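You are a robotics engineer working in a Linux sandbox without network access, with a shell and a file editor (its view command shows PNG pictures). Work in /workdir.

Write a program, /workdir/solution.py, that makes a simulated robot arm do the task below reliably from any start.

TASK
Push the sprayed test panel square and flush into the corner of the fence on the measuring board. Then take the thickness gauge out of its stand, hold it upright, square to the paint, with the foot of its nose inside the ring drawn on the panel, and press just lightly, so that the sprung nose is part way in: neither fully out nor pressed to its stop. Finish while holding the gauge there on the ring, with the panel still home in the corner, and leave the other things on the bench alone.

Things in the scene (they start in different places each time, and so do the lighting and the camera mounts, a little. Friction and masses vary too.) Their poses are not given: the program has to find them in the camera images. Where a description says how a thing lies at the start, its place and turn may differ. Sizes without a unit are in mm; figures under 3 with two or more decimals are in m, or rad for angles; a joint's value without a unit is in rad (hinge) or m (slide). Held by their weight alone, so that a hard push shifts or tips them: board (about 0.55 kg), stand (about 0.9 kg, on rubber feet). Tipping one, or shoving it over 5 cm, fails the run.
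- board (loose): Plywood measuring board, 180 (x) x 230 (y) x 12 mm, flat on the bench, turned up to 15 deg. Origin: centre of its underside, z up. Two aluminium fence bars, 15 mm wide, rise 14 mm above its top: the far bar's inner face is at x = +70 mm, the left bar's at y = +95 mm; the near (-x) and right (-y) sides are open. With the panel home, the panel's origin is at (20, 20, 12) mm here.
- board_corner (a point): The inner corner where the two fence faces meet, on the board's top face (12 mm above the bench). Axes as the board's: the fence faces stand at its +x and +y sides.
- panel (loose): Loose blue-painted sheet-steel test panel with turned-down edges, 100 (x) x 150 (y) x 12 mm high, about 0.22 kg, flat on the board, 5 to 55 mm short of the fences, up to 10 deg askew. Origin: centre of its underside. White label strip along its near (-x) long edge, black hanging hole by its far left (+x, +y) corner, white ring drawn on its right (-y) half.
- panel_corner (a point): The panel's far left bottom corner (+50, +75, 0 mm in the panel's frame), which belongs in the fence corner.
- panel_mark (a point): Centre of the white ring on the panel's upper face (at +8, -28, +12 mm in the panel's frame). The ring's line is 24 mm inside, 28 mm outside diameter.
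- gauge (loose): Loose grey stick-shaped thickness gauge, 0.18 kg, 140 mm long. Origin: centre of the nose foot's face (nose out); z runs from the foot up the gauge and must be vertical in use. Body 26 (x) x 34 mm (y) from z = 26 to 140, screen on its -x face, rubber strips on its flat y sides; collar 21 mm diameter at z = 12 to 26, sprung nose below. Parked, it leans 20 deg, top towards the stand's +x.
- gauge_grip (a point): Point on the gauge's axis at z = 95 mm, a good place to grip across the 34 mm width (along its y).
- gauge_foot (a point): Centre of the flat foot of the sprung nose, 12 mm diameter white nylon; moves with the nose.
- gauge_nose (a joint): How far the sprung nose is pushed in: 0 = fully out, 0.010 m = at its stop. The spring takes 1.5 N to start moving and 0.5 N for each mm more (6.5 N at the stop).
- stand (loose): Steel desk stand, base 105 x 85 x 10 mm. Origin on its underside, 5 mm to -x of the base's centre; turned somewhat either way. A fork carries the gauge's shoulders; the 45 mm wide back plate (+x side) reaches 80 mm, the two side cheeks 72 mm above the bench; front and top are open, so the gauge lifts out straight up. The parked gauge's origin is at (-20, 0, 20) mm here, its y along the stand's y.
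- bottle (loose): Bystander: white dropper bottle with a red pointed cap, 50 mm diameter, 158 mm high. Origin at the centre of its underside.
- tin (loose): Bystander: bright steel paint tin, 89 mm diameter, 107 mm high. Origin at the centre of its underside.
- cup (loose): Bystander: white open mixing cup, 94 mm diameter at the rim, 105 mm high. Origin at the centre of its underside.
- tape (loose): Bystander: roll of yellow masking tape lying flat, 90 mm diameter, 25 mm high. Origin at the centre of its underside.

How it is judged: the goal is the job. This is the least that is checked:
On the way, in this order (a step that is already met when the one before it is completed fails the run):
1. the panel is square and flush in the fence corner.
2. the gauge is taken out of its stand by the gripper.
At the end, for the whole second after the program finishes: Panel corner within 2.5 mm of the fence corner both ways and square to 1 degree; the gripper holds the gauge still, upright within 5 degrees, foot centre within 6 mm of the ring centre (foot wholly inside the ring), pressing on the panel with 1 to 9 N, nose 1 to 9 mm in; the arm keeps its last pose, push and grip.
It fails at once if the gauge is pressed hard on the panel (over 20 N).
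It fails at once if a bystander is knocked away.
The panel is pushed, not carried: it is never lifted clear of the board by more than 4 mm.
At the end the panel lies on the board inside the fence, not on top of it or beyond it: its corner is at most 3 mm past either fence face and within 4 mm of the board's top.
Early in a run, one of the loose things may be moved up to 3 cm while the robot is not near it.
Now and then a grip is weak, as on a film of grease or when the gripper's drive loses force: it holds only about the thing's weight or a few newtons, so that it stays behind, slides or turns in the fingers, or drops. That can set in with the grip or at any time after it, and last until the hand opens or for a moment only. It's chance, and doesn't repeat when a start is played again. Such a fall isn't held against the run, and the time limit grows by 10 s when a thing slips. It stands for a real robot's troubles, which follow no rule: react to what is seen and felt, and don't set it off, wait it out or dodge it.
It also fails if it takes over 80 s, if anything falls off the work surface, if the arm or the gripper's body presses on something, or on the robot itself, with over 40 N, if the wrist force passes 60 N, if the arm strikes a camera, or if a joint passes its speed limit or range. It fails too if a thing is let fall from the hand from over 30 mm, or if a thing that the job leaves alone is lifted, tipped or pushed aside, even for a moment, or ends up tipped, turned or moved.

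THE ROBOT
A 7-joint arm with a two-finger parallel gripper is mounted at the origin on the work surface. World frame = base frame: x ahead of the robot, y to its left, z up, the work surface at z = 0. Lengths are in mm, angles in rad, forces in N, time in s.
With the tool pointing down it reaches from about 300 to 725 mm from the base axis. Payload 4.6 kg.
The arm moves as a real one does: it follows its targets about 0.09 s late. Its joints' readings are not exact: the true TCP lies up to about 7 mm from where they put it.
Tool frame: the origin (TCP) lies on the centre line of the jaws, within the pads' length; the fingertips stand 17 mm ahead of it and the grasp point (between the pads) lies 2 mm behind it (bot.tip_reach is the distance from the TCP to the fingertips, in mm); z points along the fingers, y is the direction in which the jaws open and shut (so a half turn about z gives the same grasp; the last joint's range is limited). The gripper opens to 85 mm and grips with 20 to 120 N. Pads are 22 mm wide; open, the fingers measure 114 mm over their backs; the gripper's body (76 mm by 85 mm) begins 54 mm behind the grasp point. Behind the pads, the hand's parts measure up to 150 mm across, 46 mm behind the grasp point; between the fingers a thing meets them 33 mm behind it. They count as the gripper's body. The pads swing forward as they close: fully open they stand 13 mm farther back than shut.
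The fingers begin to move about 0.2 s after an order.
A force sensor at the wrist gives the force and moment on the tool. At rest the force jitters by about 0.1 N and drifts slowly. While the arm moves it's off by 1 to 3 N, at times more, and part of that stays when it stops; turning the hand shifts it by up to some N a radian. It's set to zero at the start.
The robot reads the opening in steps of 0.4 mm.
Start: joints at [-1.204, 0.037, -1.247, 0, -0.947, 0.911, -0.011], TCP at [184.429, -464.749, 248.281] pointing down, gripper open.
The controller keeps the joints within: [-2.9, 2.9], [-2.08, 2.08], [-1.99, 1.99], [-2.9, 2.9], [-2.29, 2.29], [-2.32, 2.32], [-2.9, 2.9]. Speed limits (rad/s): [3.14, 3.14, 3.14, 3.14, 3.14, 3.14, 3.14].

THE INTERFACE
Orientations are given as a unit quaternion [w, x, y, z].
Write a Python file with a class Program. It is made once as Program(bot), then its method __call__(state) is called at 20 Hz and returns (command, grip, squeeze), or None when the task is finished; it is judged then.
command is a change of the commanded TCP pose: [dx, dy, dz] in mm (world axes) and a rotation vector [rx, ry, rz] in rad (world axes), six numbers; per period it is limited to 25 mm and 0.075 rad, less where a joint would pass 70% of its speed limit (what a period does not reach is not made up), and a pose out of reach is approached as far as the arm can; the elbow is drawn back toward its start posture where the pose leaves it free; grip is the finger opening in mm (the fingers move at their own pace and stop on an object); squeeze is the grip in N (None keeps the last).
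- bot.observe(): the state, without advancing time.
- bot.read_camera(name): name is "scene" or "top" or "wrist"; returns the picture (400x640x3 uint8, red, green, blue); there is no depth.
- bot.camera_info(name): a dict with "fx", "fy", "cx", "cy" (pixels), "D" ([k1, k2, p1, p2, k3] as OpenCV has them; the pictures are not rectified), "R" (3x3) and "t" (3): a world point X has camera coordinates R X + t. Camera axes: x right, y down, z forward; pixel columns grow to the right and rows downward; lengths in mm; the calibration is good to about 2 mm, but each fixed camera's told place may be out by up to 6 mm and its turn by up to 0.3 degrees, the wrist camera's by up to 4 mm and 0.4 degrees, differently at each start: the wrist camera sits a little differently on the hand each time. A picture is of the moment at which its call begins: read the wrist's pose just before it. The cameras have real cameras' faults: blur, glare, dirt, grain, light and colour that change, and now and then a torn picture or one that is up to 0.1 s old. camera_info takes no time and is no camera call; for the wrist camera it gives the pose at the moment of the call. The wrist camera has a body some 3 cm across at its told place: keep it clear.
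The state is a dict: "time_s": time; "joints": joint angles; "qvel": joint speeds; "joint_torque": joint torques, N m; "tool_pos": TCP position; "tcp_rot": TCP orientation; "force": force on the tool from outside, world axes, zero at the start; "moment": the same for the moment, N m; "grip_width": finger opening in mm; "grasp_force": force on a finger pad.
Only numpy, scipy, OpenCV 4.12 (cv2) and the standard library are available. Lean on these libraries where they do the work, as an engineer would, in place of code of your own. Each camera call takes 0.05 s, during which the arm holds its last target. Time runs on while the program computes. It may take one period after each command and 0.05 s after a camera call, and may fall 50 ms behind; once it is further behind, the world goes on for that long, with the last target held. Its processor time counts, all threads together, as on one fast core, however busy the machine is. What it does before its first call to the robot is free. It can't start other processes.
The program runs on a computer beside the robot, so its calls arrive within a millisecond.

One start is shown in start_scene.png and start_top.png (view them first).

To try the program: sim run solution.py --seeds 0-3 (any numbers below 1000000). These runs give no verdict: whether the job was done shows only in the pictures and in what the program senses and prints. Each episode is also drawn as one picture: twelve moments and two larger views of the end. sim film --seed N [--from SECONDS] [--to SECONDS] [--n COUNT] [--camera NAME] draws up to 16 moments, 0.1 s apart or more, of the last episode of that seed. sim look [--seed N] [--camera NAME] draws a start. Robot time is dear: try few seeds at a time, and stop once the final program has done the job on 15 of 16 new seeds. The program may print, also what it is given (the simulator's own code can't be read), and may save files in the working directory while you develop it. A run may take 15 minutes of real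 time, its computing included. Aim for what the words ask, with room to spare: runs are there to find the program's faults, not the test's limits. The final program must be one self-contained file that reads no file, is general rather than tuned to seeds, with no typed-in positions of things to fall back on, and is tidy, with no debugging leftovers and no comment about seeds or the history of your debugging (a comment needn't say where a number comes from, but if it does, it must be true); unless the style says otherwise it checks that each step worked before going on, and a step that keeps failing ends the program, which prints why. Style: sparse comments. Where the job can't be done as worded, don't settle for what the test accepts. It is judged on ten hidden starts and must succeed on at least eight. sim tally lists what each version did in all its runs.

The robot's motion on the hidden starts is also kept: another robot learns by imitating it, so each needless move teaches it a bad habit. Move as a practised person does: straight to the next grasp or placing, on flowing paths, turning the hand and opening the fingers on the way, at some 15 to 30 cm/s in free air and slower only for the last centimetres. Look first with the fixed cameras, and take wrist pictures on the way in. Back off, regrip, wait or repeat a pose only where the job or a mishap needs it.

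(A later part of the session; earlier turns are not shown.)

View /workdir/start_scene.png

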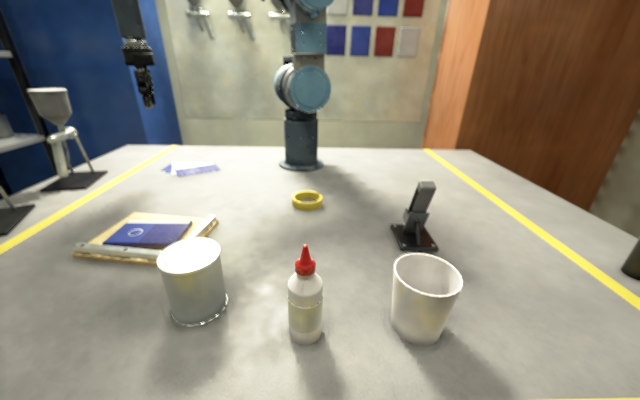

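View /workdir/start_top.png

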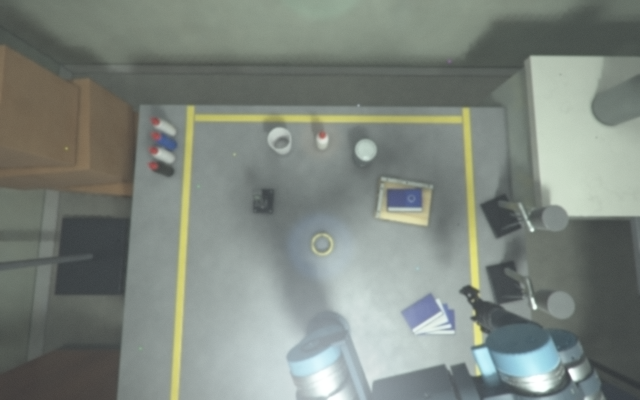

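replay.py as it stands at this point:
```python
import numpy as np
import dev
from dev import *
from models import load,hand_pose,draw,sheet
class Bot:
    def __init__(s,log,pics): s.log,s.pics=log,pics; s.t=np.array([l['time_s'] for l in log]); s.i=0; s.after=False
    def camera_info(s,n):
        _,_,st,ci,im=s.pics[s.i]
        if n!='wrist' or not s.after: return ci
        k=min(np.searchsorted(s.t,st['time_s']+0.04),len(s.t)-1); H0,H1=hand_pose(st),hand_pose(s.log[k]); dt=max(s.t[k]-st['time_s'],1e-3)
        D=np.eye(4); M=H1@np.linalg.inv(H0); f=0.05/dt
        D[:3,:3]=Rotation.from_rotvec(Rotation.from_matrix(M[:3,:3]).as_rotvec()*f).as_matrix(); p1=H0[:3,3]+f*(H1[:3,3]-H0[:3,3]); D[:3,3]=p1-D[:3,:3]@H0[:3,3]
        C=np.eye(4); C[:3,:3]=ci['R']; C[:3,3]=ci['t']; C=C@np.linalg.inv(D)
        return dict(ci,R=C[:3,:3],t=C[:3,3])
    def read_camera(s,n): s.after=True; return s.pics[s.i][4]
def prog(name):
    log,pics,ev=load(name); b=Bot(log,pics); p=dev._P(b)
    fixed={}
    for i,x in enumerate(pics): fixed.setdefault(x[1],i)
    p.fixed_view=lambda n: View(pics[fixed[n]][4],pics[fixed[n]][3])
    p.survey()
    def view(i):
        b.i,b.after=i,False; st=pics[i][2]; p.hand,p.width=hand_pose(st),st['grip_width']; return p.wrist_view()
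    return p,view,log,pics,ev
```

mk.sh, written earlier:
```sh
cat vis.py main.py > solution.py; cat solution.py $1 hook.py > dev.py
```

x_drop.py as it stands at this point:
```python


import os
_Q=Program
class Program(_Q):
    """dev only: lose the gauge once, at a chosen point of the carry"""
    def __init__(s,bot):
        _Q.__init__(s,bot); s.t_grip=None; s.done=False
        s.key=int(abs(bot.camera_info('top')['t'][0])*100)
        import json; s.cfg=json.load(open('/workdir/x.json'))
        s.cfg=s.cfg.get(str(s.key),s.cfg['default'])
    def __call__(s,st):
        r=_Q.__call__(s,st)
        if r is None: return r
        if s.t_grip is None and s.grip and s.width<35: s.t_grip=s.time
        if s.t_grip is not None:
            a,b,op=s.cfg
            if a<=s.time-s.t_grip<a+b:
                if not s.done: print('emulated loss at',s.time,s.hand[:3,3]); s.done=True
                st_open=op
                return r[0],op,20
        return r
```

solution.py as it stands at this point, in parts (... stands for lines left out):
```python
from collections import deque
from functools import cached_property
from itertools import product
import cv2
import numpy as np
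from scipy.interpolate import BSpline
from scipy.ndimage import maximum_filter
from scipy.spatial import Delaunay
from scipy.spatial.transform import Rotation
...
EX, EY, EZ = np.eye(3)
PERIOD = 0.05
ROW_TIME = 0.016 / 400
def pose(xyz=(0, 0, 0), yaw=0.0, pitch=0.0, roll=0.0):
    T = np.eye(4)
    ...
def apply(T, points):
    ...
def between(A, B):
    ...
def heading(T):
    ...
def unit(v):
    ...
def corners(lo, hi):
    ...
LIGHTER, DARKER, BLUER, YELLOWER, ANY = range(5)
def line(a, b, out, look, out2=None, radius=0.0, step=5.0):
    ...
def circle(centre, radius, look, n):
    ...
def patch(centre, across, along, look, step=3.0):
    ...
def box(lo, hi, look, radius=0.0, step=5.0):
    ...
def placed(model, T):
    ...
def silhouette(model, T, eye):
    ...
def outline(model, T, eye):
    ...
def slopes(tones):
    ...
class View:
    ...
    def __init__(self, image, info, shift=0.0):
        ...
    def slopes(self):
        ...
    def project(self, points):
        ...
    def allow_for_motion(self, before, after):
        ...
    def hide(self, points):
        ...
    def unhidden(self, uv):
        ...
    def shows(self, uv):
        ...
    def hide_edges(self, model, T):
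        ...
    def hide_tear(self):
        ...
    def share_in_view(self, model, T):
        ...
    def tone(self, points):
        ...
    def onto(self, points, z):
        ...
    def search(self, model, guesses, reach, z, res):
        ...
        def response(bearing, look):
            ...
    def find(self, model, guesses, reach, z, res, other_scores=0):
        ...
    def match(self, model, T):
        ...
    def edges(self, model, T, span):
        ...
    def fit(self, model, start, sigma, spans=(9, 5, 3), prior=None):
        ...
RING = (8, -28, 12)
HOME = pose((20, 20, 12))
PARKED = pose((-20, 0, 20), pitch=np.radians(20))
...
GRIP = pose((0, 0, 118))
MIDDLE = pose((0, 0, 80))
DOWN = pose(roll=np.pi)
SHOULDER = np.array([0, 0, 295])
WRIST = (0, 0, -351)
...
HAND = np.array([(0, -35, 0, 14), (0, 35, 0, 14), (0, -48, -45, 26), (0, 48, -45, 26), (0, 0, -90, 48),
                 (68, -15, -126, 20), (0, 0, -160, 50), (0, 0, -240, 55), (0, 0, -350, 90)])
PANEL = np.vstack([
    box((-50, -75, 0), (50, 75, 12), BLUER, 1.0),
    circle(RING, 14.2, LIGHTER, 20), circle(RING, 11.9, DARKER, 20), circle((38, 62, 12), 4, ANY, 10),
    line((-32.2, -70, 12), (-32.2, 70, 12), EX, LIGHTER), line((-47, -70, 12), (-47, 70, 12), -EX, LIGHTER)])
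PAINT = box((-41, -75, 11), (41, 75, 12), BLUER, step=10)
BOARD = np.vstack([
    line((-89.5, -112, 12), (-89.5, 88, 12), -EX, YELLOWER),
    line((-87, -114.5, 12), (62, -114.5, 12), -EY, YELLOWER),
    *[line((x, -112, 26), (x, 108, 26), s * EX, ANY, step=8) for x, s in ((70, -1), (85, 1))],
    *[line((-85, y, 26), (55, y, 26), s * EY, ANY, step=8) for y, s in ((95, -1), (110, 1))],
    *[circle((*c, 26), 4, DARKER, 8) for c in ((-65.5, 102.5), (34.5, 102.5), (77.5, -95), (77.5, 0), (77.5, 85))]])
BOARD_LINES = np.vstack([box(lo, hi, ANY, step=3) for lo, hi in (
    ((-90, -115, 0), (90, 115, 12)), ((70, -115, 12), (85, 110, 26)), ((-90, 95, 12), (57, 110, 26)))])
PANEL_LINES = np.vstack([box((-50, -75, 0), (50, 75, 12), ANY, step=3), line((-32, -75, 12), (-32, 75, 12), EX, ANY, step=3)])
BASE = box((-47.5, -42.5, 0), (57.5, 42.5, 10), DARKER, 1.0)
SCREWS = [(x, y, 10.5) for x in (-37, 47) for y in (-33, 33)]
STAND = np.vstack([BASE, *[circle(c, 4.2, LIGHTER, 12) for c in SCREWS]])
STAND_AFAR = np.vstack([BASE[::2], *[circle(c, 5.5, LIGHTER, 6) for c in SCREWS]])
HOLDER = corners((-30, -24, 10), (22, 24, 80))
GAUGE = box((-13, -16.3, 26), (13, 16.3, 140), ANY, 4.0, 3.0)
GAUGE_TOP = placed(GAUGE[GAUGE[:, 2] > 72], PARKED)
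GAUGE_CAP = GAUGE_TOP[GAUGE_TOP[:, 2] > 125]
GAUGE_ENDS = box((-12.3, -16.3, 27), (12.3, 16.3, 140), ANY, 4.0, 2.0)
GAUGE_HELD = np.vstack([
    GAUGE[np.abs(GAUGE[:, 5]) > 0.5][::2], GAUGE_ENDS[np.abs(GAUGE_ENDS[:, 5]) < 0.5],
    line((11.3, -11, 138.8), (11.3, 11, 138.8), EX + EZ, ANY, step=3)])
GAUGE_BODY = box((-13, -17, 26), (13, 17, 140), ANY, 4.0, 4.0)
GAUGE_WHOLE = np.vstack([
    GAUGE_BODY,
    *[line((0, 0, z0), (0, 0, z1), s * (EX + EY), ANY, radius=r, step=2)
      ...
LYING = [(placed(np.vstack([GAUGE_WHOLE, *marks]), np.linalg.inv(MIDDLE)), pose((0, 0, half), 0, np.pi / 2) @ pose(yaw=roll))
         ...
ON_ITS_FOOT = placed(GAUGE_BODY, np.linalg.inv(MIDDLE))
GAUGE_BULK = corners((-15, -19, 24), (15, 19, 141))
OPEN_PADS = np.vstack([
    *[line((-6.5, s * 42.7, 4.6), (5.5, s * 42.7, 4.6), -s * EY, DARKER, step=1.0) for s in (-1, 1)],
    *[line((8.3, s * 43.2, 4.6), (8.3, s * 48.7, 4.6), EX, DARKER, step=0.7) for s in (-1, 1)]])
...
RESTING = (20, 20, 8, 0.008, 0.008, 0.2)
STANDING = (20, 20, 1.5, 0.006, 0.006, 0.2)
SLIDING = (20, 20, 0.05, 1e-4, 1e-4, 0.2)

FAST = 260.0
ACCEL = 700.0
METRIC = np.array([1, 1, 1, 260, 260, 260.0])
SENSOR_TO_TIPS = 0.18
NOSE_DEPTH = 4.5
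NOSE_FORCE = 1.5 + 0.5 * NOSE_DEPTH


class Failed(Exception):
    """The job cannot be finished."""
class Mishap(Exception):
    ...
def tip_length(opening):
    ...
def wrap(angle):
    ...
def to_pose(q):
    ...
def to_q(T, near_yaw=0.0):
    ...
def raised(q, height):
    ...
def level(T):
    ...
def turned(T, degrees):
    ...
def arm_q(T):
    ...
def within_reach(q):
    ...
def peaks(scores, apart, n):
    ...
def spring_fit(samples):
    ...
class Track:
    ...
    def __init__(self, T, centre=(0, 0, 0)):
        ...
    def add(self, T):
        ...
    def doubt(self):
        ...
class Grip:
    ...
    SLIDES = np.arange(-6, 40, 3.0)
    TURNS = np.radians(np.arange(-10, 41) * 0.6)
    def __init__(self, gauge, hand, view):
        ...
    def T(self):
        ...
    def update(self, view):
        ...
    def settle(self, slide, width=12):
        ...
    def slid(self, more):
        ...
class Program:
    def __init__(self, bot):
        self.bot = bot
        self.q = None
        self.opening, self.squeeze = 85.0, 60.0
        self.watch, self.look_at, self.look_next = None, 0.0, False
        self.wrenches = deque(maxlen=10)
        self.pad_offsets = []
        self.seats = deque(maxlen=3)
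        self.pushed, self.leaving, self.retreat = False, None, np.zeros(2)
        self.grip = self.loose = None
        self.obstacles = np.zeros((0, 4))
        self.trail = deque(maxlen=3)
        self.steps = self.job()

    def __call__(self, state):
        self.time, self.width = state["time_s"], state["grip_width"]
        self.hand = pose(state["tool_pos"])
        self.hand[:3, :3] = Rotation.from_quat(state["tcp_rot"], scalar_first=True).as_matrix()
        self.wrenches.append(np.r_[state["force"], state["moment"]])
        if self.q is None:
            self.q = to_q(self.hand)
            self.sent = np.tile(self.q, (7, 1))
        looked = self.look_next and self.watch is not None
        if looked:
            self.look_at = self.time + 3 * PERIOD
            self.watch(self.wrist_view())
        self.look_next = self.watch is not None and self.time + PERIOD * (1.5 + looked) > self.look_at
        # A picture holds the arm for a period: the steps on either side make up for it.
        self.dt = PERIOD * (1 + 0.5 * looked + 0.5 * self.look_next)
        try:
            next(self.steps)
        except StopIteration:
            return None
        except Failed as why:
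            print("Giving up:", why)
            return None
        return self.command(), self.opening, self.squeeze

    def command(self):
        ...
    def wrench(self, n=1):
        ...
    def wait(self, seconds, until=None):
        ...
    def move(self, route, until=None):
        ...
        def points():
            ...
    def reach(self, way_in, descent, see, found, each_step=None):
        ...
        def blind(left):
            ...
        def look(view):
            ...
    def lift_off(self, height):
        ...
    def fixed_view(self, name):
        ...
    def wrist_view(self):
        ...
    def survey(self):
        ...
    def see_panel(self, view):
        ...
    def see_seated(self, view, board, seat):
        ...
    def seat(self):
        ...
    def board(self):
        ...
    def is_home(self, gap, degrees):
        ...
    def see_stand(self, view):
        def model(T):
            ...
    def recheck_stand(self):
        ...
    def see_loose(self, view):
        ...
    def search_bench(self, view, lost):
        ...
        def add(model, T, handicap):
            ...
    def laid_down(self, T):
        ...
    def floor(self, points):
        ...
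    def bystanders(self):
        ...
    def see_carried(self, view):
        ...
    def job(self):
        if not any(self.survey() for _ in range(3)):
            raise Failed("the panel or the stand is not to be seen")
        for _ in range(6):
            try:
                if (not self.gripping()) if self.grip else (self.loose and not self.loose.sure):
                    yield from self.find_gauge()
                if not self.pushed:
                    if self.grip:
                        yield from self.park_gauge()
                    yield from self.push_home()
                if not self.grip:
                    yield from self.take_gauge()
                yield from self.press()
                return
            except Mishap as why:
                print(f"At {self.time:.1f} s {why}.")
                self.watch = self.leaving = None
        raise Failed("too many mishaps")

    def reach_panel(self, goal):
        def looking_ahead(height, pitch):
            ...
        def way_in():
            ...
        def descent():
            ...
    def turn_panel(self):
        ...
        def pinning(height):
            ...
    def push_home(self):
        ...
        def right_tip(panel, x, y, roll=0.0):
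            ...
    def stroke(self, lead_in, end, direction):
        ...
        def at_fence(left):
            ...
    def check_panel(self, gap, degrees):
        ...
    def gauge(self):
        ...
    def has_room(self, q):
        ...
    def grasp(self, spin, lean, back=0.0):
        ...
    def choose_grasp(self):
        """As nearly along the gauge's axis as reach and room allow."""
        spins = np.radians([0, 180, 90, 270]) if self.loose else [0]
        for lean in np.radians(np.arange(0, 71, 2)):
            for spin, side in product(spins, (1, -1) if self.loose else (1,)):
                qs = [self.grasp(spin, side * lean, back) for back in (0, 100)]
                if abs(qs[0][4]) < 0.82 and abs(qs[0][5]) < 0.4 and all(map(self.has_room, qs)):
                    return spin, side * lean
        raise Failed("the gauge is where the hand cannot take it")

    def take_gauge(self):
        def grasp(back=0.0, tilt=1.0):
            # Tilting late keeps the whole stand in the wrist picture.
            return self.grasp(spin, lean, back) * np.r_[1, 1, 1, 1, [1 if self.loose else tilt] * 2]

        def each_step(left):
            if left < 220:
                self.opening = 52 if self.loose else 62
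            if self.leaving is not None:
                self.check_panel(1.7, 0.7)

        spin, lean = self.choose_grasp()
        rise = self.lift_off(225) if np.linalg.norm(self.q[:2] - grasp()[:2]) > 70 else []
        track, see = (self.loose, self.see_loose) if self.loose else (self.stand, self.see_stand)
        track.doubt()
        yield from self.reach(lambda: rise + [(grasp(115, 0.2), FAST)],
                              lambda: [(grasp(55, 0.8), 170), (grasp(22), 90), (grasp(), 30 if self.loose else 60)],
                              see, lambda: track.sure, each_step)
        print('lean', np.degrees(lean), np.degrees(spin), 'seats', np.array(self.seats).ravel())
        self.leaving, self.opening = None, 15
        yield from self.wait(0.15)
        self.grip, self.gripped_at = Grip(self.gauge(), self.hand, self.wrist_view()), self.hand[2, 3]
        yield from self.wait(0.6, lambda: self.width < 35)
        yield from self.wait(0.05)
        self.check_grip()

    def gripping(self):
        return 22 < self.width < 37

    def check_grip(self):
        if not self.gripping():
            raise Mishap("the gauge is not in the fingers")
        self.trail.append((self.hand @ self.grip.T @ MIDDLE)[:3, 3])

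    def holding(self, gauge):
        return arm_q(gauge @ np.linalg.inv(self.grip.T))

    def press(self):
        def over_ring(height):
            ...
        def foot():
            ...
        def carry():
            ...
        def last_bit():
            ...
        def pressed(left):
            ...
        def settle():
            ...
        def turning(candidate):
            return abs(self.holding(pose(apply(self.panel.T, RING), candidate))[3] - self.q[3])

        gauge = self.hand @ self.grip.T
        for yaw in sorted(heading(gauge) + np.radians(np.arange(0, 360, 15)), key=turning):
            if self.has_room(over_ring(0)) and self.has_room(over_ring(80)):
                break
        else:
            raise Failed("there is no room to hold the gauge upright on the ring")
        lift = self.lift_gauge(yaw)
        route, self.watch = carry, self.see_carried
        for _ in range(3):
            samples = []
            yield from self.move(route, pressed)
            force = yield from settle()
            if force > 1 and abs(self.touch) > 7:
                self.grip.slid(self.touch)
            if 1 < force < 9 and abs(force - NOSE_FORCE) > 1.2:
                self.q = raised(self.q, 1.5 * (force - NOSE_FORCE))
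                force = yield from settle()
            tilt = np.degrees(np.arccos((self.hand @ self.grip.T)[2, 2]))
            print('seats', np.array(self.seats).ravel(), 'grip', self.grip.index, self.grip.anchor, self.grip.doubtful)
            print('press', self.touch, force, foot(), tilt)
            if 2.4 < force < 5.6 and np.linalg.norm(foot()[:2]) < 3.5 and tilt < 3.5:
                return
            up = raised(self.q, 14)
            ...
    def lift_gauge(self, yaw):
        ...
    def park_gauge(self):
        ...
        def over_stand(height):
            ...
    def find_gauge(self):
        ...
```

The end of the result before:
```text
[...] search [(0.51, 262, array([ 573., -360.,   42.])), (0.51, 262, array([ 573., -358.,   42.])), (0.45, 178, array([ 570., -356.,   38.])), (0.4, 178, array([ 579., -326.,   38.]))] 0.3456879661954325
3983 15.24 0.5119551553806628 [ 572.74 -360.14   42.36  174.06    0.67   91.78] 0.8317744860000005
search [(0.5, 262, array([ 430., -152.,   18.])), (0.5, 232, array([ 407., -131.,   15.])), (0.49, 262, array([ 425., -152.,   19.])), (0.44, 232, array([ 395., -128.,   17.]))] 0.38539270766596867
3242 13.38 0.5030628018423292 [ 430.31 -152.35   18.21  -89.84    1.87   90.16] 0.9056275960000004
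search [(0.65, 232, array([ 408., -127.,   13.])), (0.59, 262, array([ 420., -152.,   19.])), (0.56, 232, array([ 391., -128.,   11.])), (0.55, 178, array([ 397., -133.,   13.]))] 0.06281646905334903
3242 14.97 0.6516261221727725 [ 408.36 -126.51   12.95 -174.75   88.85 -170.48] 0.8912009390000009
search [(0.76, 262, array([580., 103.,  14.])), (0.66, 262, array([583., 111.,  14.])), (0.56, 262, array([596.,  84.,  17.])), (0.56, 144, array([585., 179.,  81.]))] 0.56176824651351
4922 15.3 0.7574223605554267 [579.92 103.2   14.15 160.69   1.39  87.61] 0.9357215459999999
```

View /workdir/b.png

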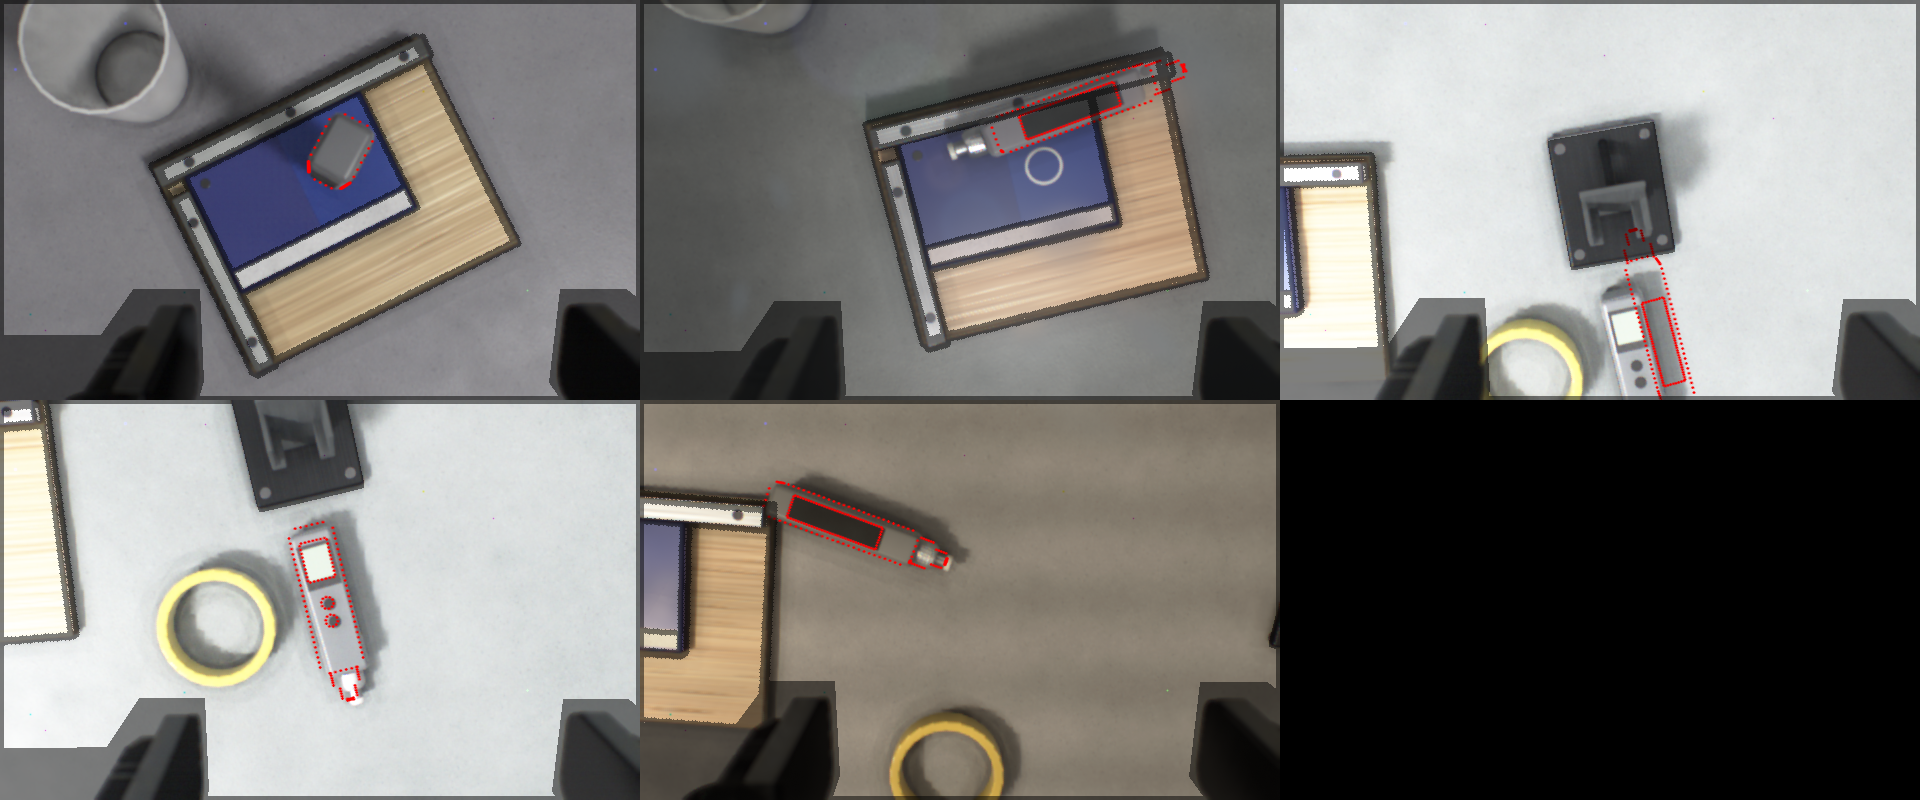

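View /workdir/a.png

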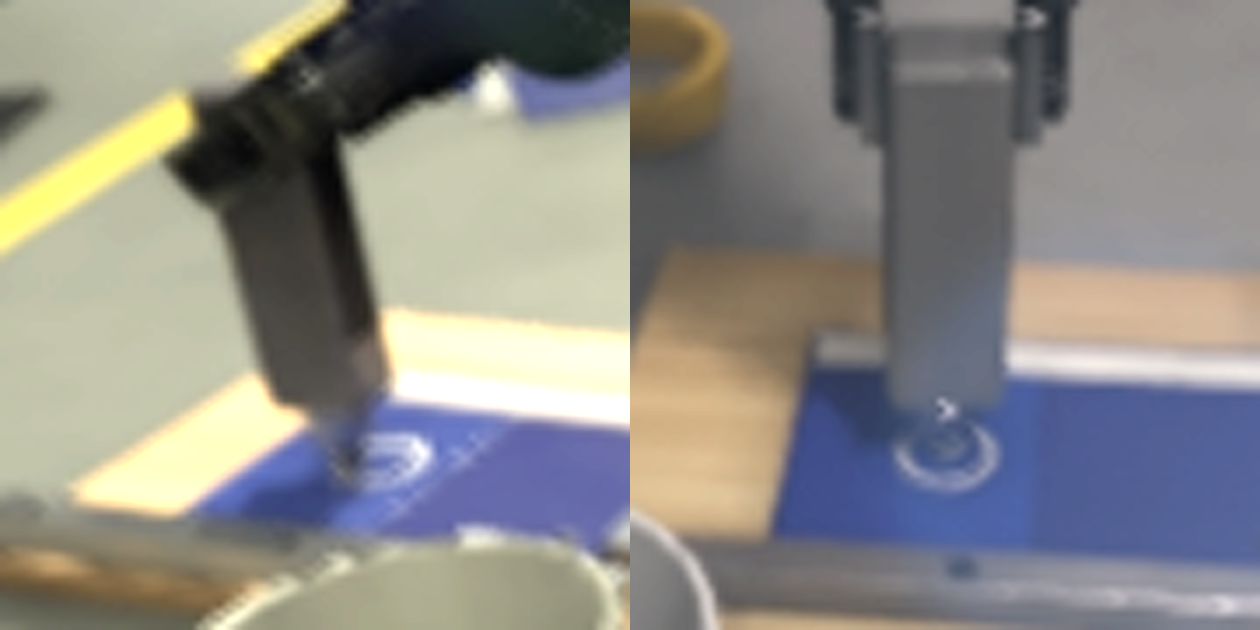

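```bash
cd /workdir && cat > endcrop.py <<'EOF'
import sys
from replay import *
c=[]
for n in sys.argv[1:]:
    log,pics,ev=load(n); x=pics[-1]; v=View(x[4],x[3]); B=[e for e in ev if e[1]=='BOARD' and e[4]>.75][-1][3]
    u,w=v.project(apply(B@HOME,RING)).astype(int); im=x[4][w-42:w+18,u-30:u+30,::-1]
    im=cv2.resize(im,None,fx=7,fy=7,interpolation=cv2.INTER_CUBIC); im=cv2.convertScaleAbs(im,alpha=110/np.median(im)); cv2.putText(im,n,(3,20),0,.7,(0,255,255),2); c.append(im)
sheet(c,4)
EOF
python endcrop.py 4922 2413 5529 3487
```

View /workdir/a.png

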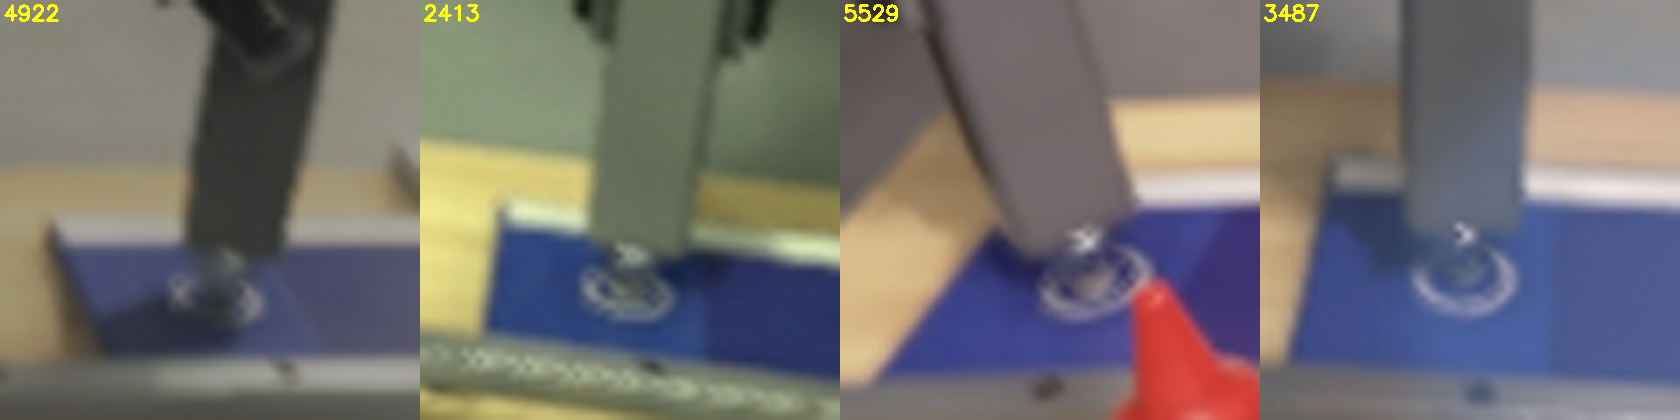

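```bash
cd /workdir && python - <<'EOF'
s=open('main.py').read()
def rep(a,b,n=1):
    global s
    assert s.count(a)==n,(a,s.count(a))
    s=s.replace(a,b)
rep('''        spins = np.radians([0, 180, 90, 270]) if self.loose else [0]
        for lean in np.radians(np.arange(0, 71, 2)):
            for spin, side in product(spins, (1, -1) if self.loose else (1,)):
                qs = [self.grasp(spin, side * lean, back) for back in (0, 100)]
                if abs(qs[0][4]) < 0.82 and abs(qs[0][5]) < 0.4 and all(map(self.has_room, qs)):
                    return spin, side * lean
''','''        # With a positive lean the wrist camera will face the board when the gauge is upright.
        leans, spins = (np.r_[0:75:2, -2:-71:-2], (0, 180, 90, 270)) if self.loose else (np.r_[0:45:2], (0,))
        for lean, spin in product(np.radians(leans), np.radians(spins)):
            q = self.grasp(spin, lean)
            if abs(q[4]) < 0.82 and abs(q[5]) < 0.4 and self.has_room(q) and self.has_room(self.grasp(spin, lean, 100)):
                return spin, lean
''')
rep('''                if (not self.gripping()) if self.grip else (self.loose and not self.loose.sure):
''','''                if self.gauge_lost():
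''')
rep('''    def gripping(self):
        return 22 < self.width < 37

    def check_grip(self):
        if not self.gripping():
''','''    def firm(self):
        return self.pad_force > 0.4 * SQUEEZE

    def regrip(self):
        """Let go of the gauge, which must be standing, and take hold afresh."""
        self.opening = self.width + 4
        yield from self.wait(0.35)
        self.opening = SHUT
        yield from self.wait(0.25)
        yield from self.wait(0.5, self.firm)

    def gauge_lost(self):
        if self.grip:
            return not 22 < self.width < 37
        return self.loose and not self.loose.sure

    def check_grip(self):
        if self.gauge_lost():
''')
rep('''        self.leaving, self.opening = None, 15
''','''        self.leaving, self.opening = None, SHUT
''')
rep('''        yield from self.wait(0.6, lambda: self.width < 35)
        yield from self.wait(0.05)
        self.check_grip()
''','''        yield from self.wait(0.6, self.firm)
        self.check_grip()
        if not self.firm():
            yield from self.regrip()
''')
rep('''        self.opening, self.squeeze = 85.0, 60.0
''','''        self.opening = 85.0
''')
rep("self.opening, self.squeeze\n","self.opening, SQUEEZE\n")
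rep('''self.time, self.width = state["time_s"], state["grip_width"]''','''self.time, self.width, self.pad_force = state["time_s"], state["grip_width"], state["grasp_force"]''')
rep("SENSOR_TO_TIPS =","SHUT, SQUEEZE = 15.0, 60.0\nSENSOR_TO_TIPS =")
rep('''            if 2.4 < force < 5.6 and np.linalg.norm(foot()[:2]) < 3.5 and tilt < 3.5:
                return
''','''            if 2.4 < force < 5.6 and np.linalg.norm(foot()[:2]) < 3.5 and tilt < 3.5 and self.firm():
                if self.panel.T is last_seen:
                    print("The wrist camera could not see the panel, so the foot's place in the ring is unchecked.")
                return
            if force > 1 and tilt < 2.5 and (force < 2.4 or not self.firm()):
                yield from self.regrip()
''')
rep('''        route, self.watch = carry, self.see_carried
''','''        route, self.watch, last_seen = carry, self.see_carried, self.panel.T
''')
open('main.py','w').write(s)
EOF
cat > x_drop.py <<'EOF'


import json
_Q=Program
class Program(_Q):
    """dev only: loosen the grip once, at a chosen point of the carry"""
    def __init__(s,bot):
        _Q.__init__(s,bot); s.t_grip=None; s.done=False; s.over=False
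        s.key=int(abs(bot.camera_info('top')['t'][0])*100)
        s.cfg=json.load(open('/workdir/x.json')); s.cfg=s.cfg.get(str(s.key),s.cfg['default'])
    def __call__(s,st):
        a,b,op=s.cfg
        if op==0 and s.t_grip is not None and not s.over and s.time-s.t_grip>=a: st=dict(st,grasp_force=3.)
        r=_Q.__call__(s,st)
        if r is None: return r
        if s.t_grip is None and s.grip and s.width<40: s.t_grip=s.time
        if s.t_grip is not None:
            if r[1]>30: s.over=True
            if op and not s.over and a<=s.time-s.t_grip<a+b:
                if not s.done: print('emulated loss at',s.time,s.hand[:3,3]); s.done=True
                return r[0],op,20
        return r
EOF
echo '{"default":[1.3,0.2,38],"3242":[1.5,9,0],"1656":[3.3,0.2,38],"3983":[2.4,0.2,38],"2413":[0.7,9,33.3],"3487":[0,9,0]}' > x.json; sh mk.sh x_drop.py; sim run dev.py --seeds 0,18,20,21,23 | grep -v "felt\|recheck\|  \[ *[0-9]\|  seat \["; python endcrop.py 3242 3983 1656 3487 2413
```

View /workdir/a.png

```text
seed 0: ran (17.62 s, 0.23 s of it while the program computed)
  peaks (forces smoothed over 0.04 s; joint_speed as a share of its limit): {'wrist_N': 6.72, 'joint_speed': 0.35}
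  printed:
    /workdir/d/r_3242
    lean 0.0 0.0 seats [20.45 20.18  0.   20.57 20.53  0.   20.59 21.32  0.  ]
    seats [20.48 20.67 -0.   20.15 20.53 -0.   20.1  20.49 -0.  ] grip (2, np.int64(9)) (2, 10) False
    press -1.0 4.172096049680153 [ 0.63  0.03 -5.42] 0.05679878417466378
    seats [20.48 20.67 -0.   20.15 20.53 -0.   20.1  20.49 -0.  ] grip (2, np.int64(8)) (2, 10) False
    press -5.5 3.753081494983804 [ -0.94   0.08 -10.  ] 0.5589089598702605
seed 18: ran (43.58 s, 2.92 s of it while the program computed)
  peaks (forces smoothed over 0.04 s; joint_speed as a share of its limit): {'wrist_N': 9.51, 'joint_speed': 0.38}
  printed:
    /workdir/d/r_3983
    lean 4.0 0.0 seats [19.89 20.04 -0.01 19.68 20.1  -0.01 19.72 19.94 -0.  ]
    emulated loss at 13.4 [ 543.55 -150.09  233.76]
    At 13.7 s the gauge is not in the fingers.
    obstacles [[ 555.18  256.22   32.     80.  ]
    search [(0.36, 178, array([ 428., -312.,   27.])), (0.36, 178, array([ 612., -301.,   15.])), (0.34, 178, array([ 607., -325.,   15.])), (0.34, 232, array([ 452., -300.,   32.]))] 0.054176511933822835
    search [(0.56, 178, array([ 440., -310.,   25.])), (0.45, 262, array([ 437., -340.,   32.])), (0.44, 178, array([ 435., -312.,   26.])), (0.44, 262, array([ 444., -334.,   32.]))] 0.04147718702975392
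    At 22.0 s the wrist camera does not find what it came for.
    obstacles [[ 555.18  256.22   32.     80.  ]
    search [(0.5, 178, array([ 456., -299.,   32.])), (0.46, 262, array([ 444., -335.,   31.])), (0.44, 262, array([ 457., -326.,   37.])), (0.44, 262, array([ 456., -328.,   38.]))] 0.2053911791655509
    search [(0.59, 178, array([ 441., -310.,   28.])), (0.45, 144, array([ 442., -306.,   94.])), (0.43, 232, array([ 440., -309.,   27.])), (0.42, 178, array([ 436., -313.,   27.]))] 0.4460477020850131
    lean 46.0 180.0 seats [19.89 19.94 -0.   20.5  20.24 -0.   19.89 20.02 -0.  ]
    seats [19.89 19.94 -0.   20.5  20.24 -0.   19.89 20.02 -0.  ] grip (np.int64(12), np.int64(22)) (np.int64(12), np.int64(22)) True
    press -25.0 -0.3608188118954847 [ -0.4    0.3  -15.82] 0.06197966936448108
    seats [19.89 19.94 -0.   20.5  20.24 -0.   19.89 20.02 -0.  ] grip (np.int64(12), np.int64(22)) (np.int64(12), np.int64(22)) True
    press -25.0 0.18820980727773962 [ -0.39   0.36 -15.87] 0.058855022193673896
    seats [19.89 19.94 -0.   20.5  20.24 -0.   19.89 20.02 -0.  ] grip (np.int64(12), np.int64(22)) (np.int64(12), np.int64(22)) True
    press -25.0 0.3592764420306329 [ -0.34   0.38 -15.86] 0.059609679104447956
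    Giving up: the gauge will not sit lightly on the ring
seed 20: ran (27.15 s, 0.85 s of it while the program computed)
  peaks (forces smoothed over 0.04 s; joint_speed as a share of its limit): {'wrist_N': 6.18, 'joint_speed': 0.42}
  printed:
    /workdir/d/r_1656
    lean 0.0 0.0 seats [20.04 20.17 -0.   19.96 20.   -0.   19.92 19.98 -0.  ]
    emulated loss at 13.7583 [ 618.66 -292.95  168.71]
    At 14.1 s the gauge is not in the fingers.
    obstacles [[ 482.21  179.01   32.     80.  ]
    search [(0.8, 144, array([ 619., -295.,  107.])), (0.4, 232, array([ 565., -308.,   40.])), (0.38, 178, array([ 567., -311.,   39.])), (0.35, 262, array([ 679., -342.,   30.]))] 0.8039259678490986
    lean 0.0 0.0 seats [20.19 20.12 -0.   20.04 20.13 -0.01 20.2  20.39 -0.  ]
    seats [20.03 20.2  -0.   20.05 20.22 -0.   20.14 20.21 -0.  ] grip (2, np.int64(10)) (2, 10) False
    press 0.75 3.702029334656557 [ 5.3   2.53 -3.31] 3.049100441487222
    seats [20.23 20.11  0.   20.15 20.2  -0.   19.97 20.22 -0.  ] grip (2, np.int64(15)) (2, 10) True
    press 0.5 3.747795857745392 [-4.86 -3.32 -3.45] 2.955630509974146
    seats [19.93 20.04 -0.   19.97 20.24 -0.   20.11 20.16 -0.  ] grip (2, np.int64(10)) (2, 10) False
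    press 1.25 3.439008909095852 [ 5.2   2.96 -2.43] 3.039643311725851
    Giving up: the gauge will not sit lightly on the ring
seed 21: ran (16.61 s, 0.16 s of it while the program computed)
  peaks (forces smoothed over 0.04 s; joint_speed as a share of its limit): {'wrist_N': 5.83, 'joint_speed': 0.38}
  printed:
    /workdir/d/r_3487
    lean 10.0 0.0 seats [20.1  20.37  0.   20.12 20.54  0.   20.14 21.27 -0.  ]
    seats [20.   21.93 -0.   20.23 20.94 -0.   20.11 20.82 -0.  ] grip (2, np.int64(8)) (2, 10) False
    press -0.25 3.507590615558448 [-0.43 -0.09 -4.58] 0.5237047630951212
seed 23: ran (15.65 s, 0.05 s of it while the program computed)
  peaks (forces smoothed over 0.04 s; joint_speed as a share of its limit): {'wrist_N': 3.86, 'joint_speed': 0.39}
  printed:
    /workdir/d/r_2413
    lean 0.0 0.0 seats [20.43 19.88 -0.   20.47 20.38  0.   20.62 21.11 -0.  ]
    emulated loss at 11.4 [578.2  -62.15 203.81]
    seats [20.61 20.68 -0.   20.6  20.67 -0.   20.43 20.53 -0.  ] grip (2, np.int64(10)) (2, 10) False
    press -1.25 3.7559680621394413 [ 0.4  -0.16 -5.58] 0.053582257786458594
seed 0 drawn, picture: /workdir/pics/film_72_0.png
seed 18 drawn, picture: /workdir/pics/film_72_18.png
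seed 20 drawn, picture: /workdir/pics/film_72_20.png
seed 21 drawn, picture: /workdir/pics/film_72_21.png
seed 23 drawn, picture: /workdir/pics/film_72_23.png
5 run
```

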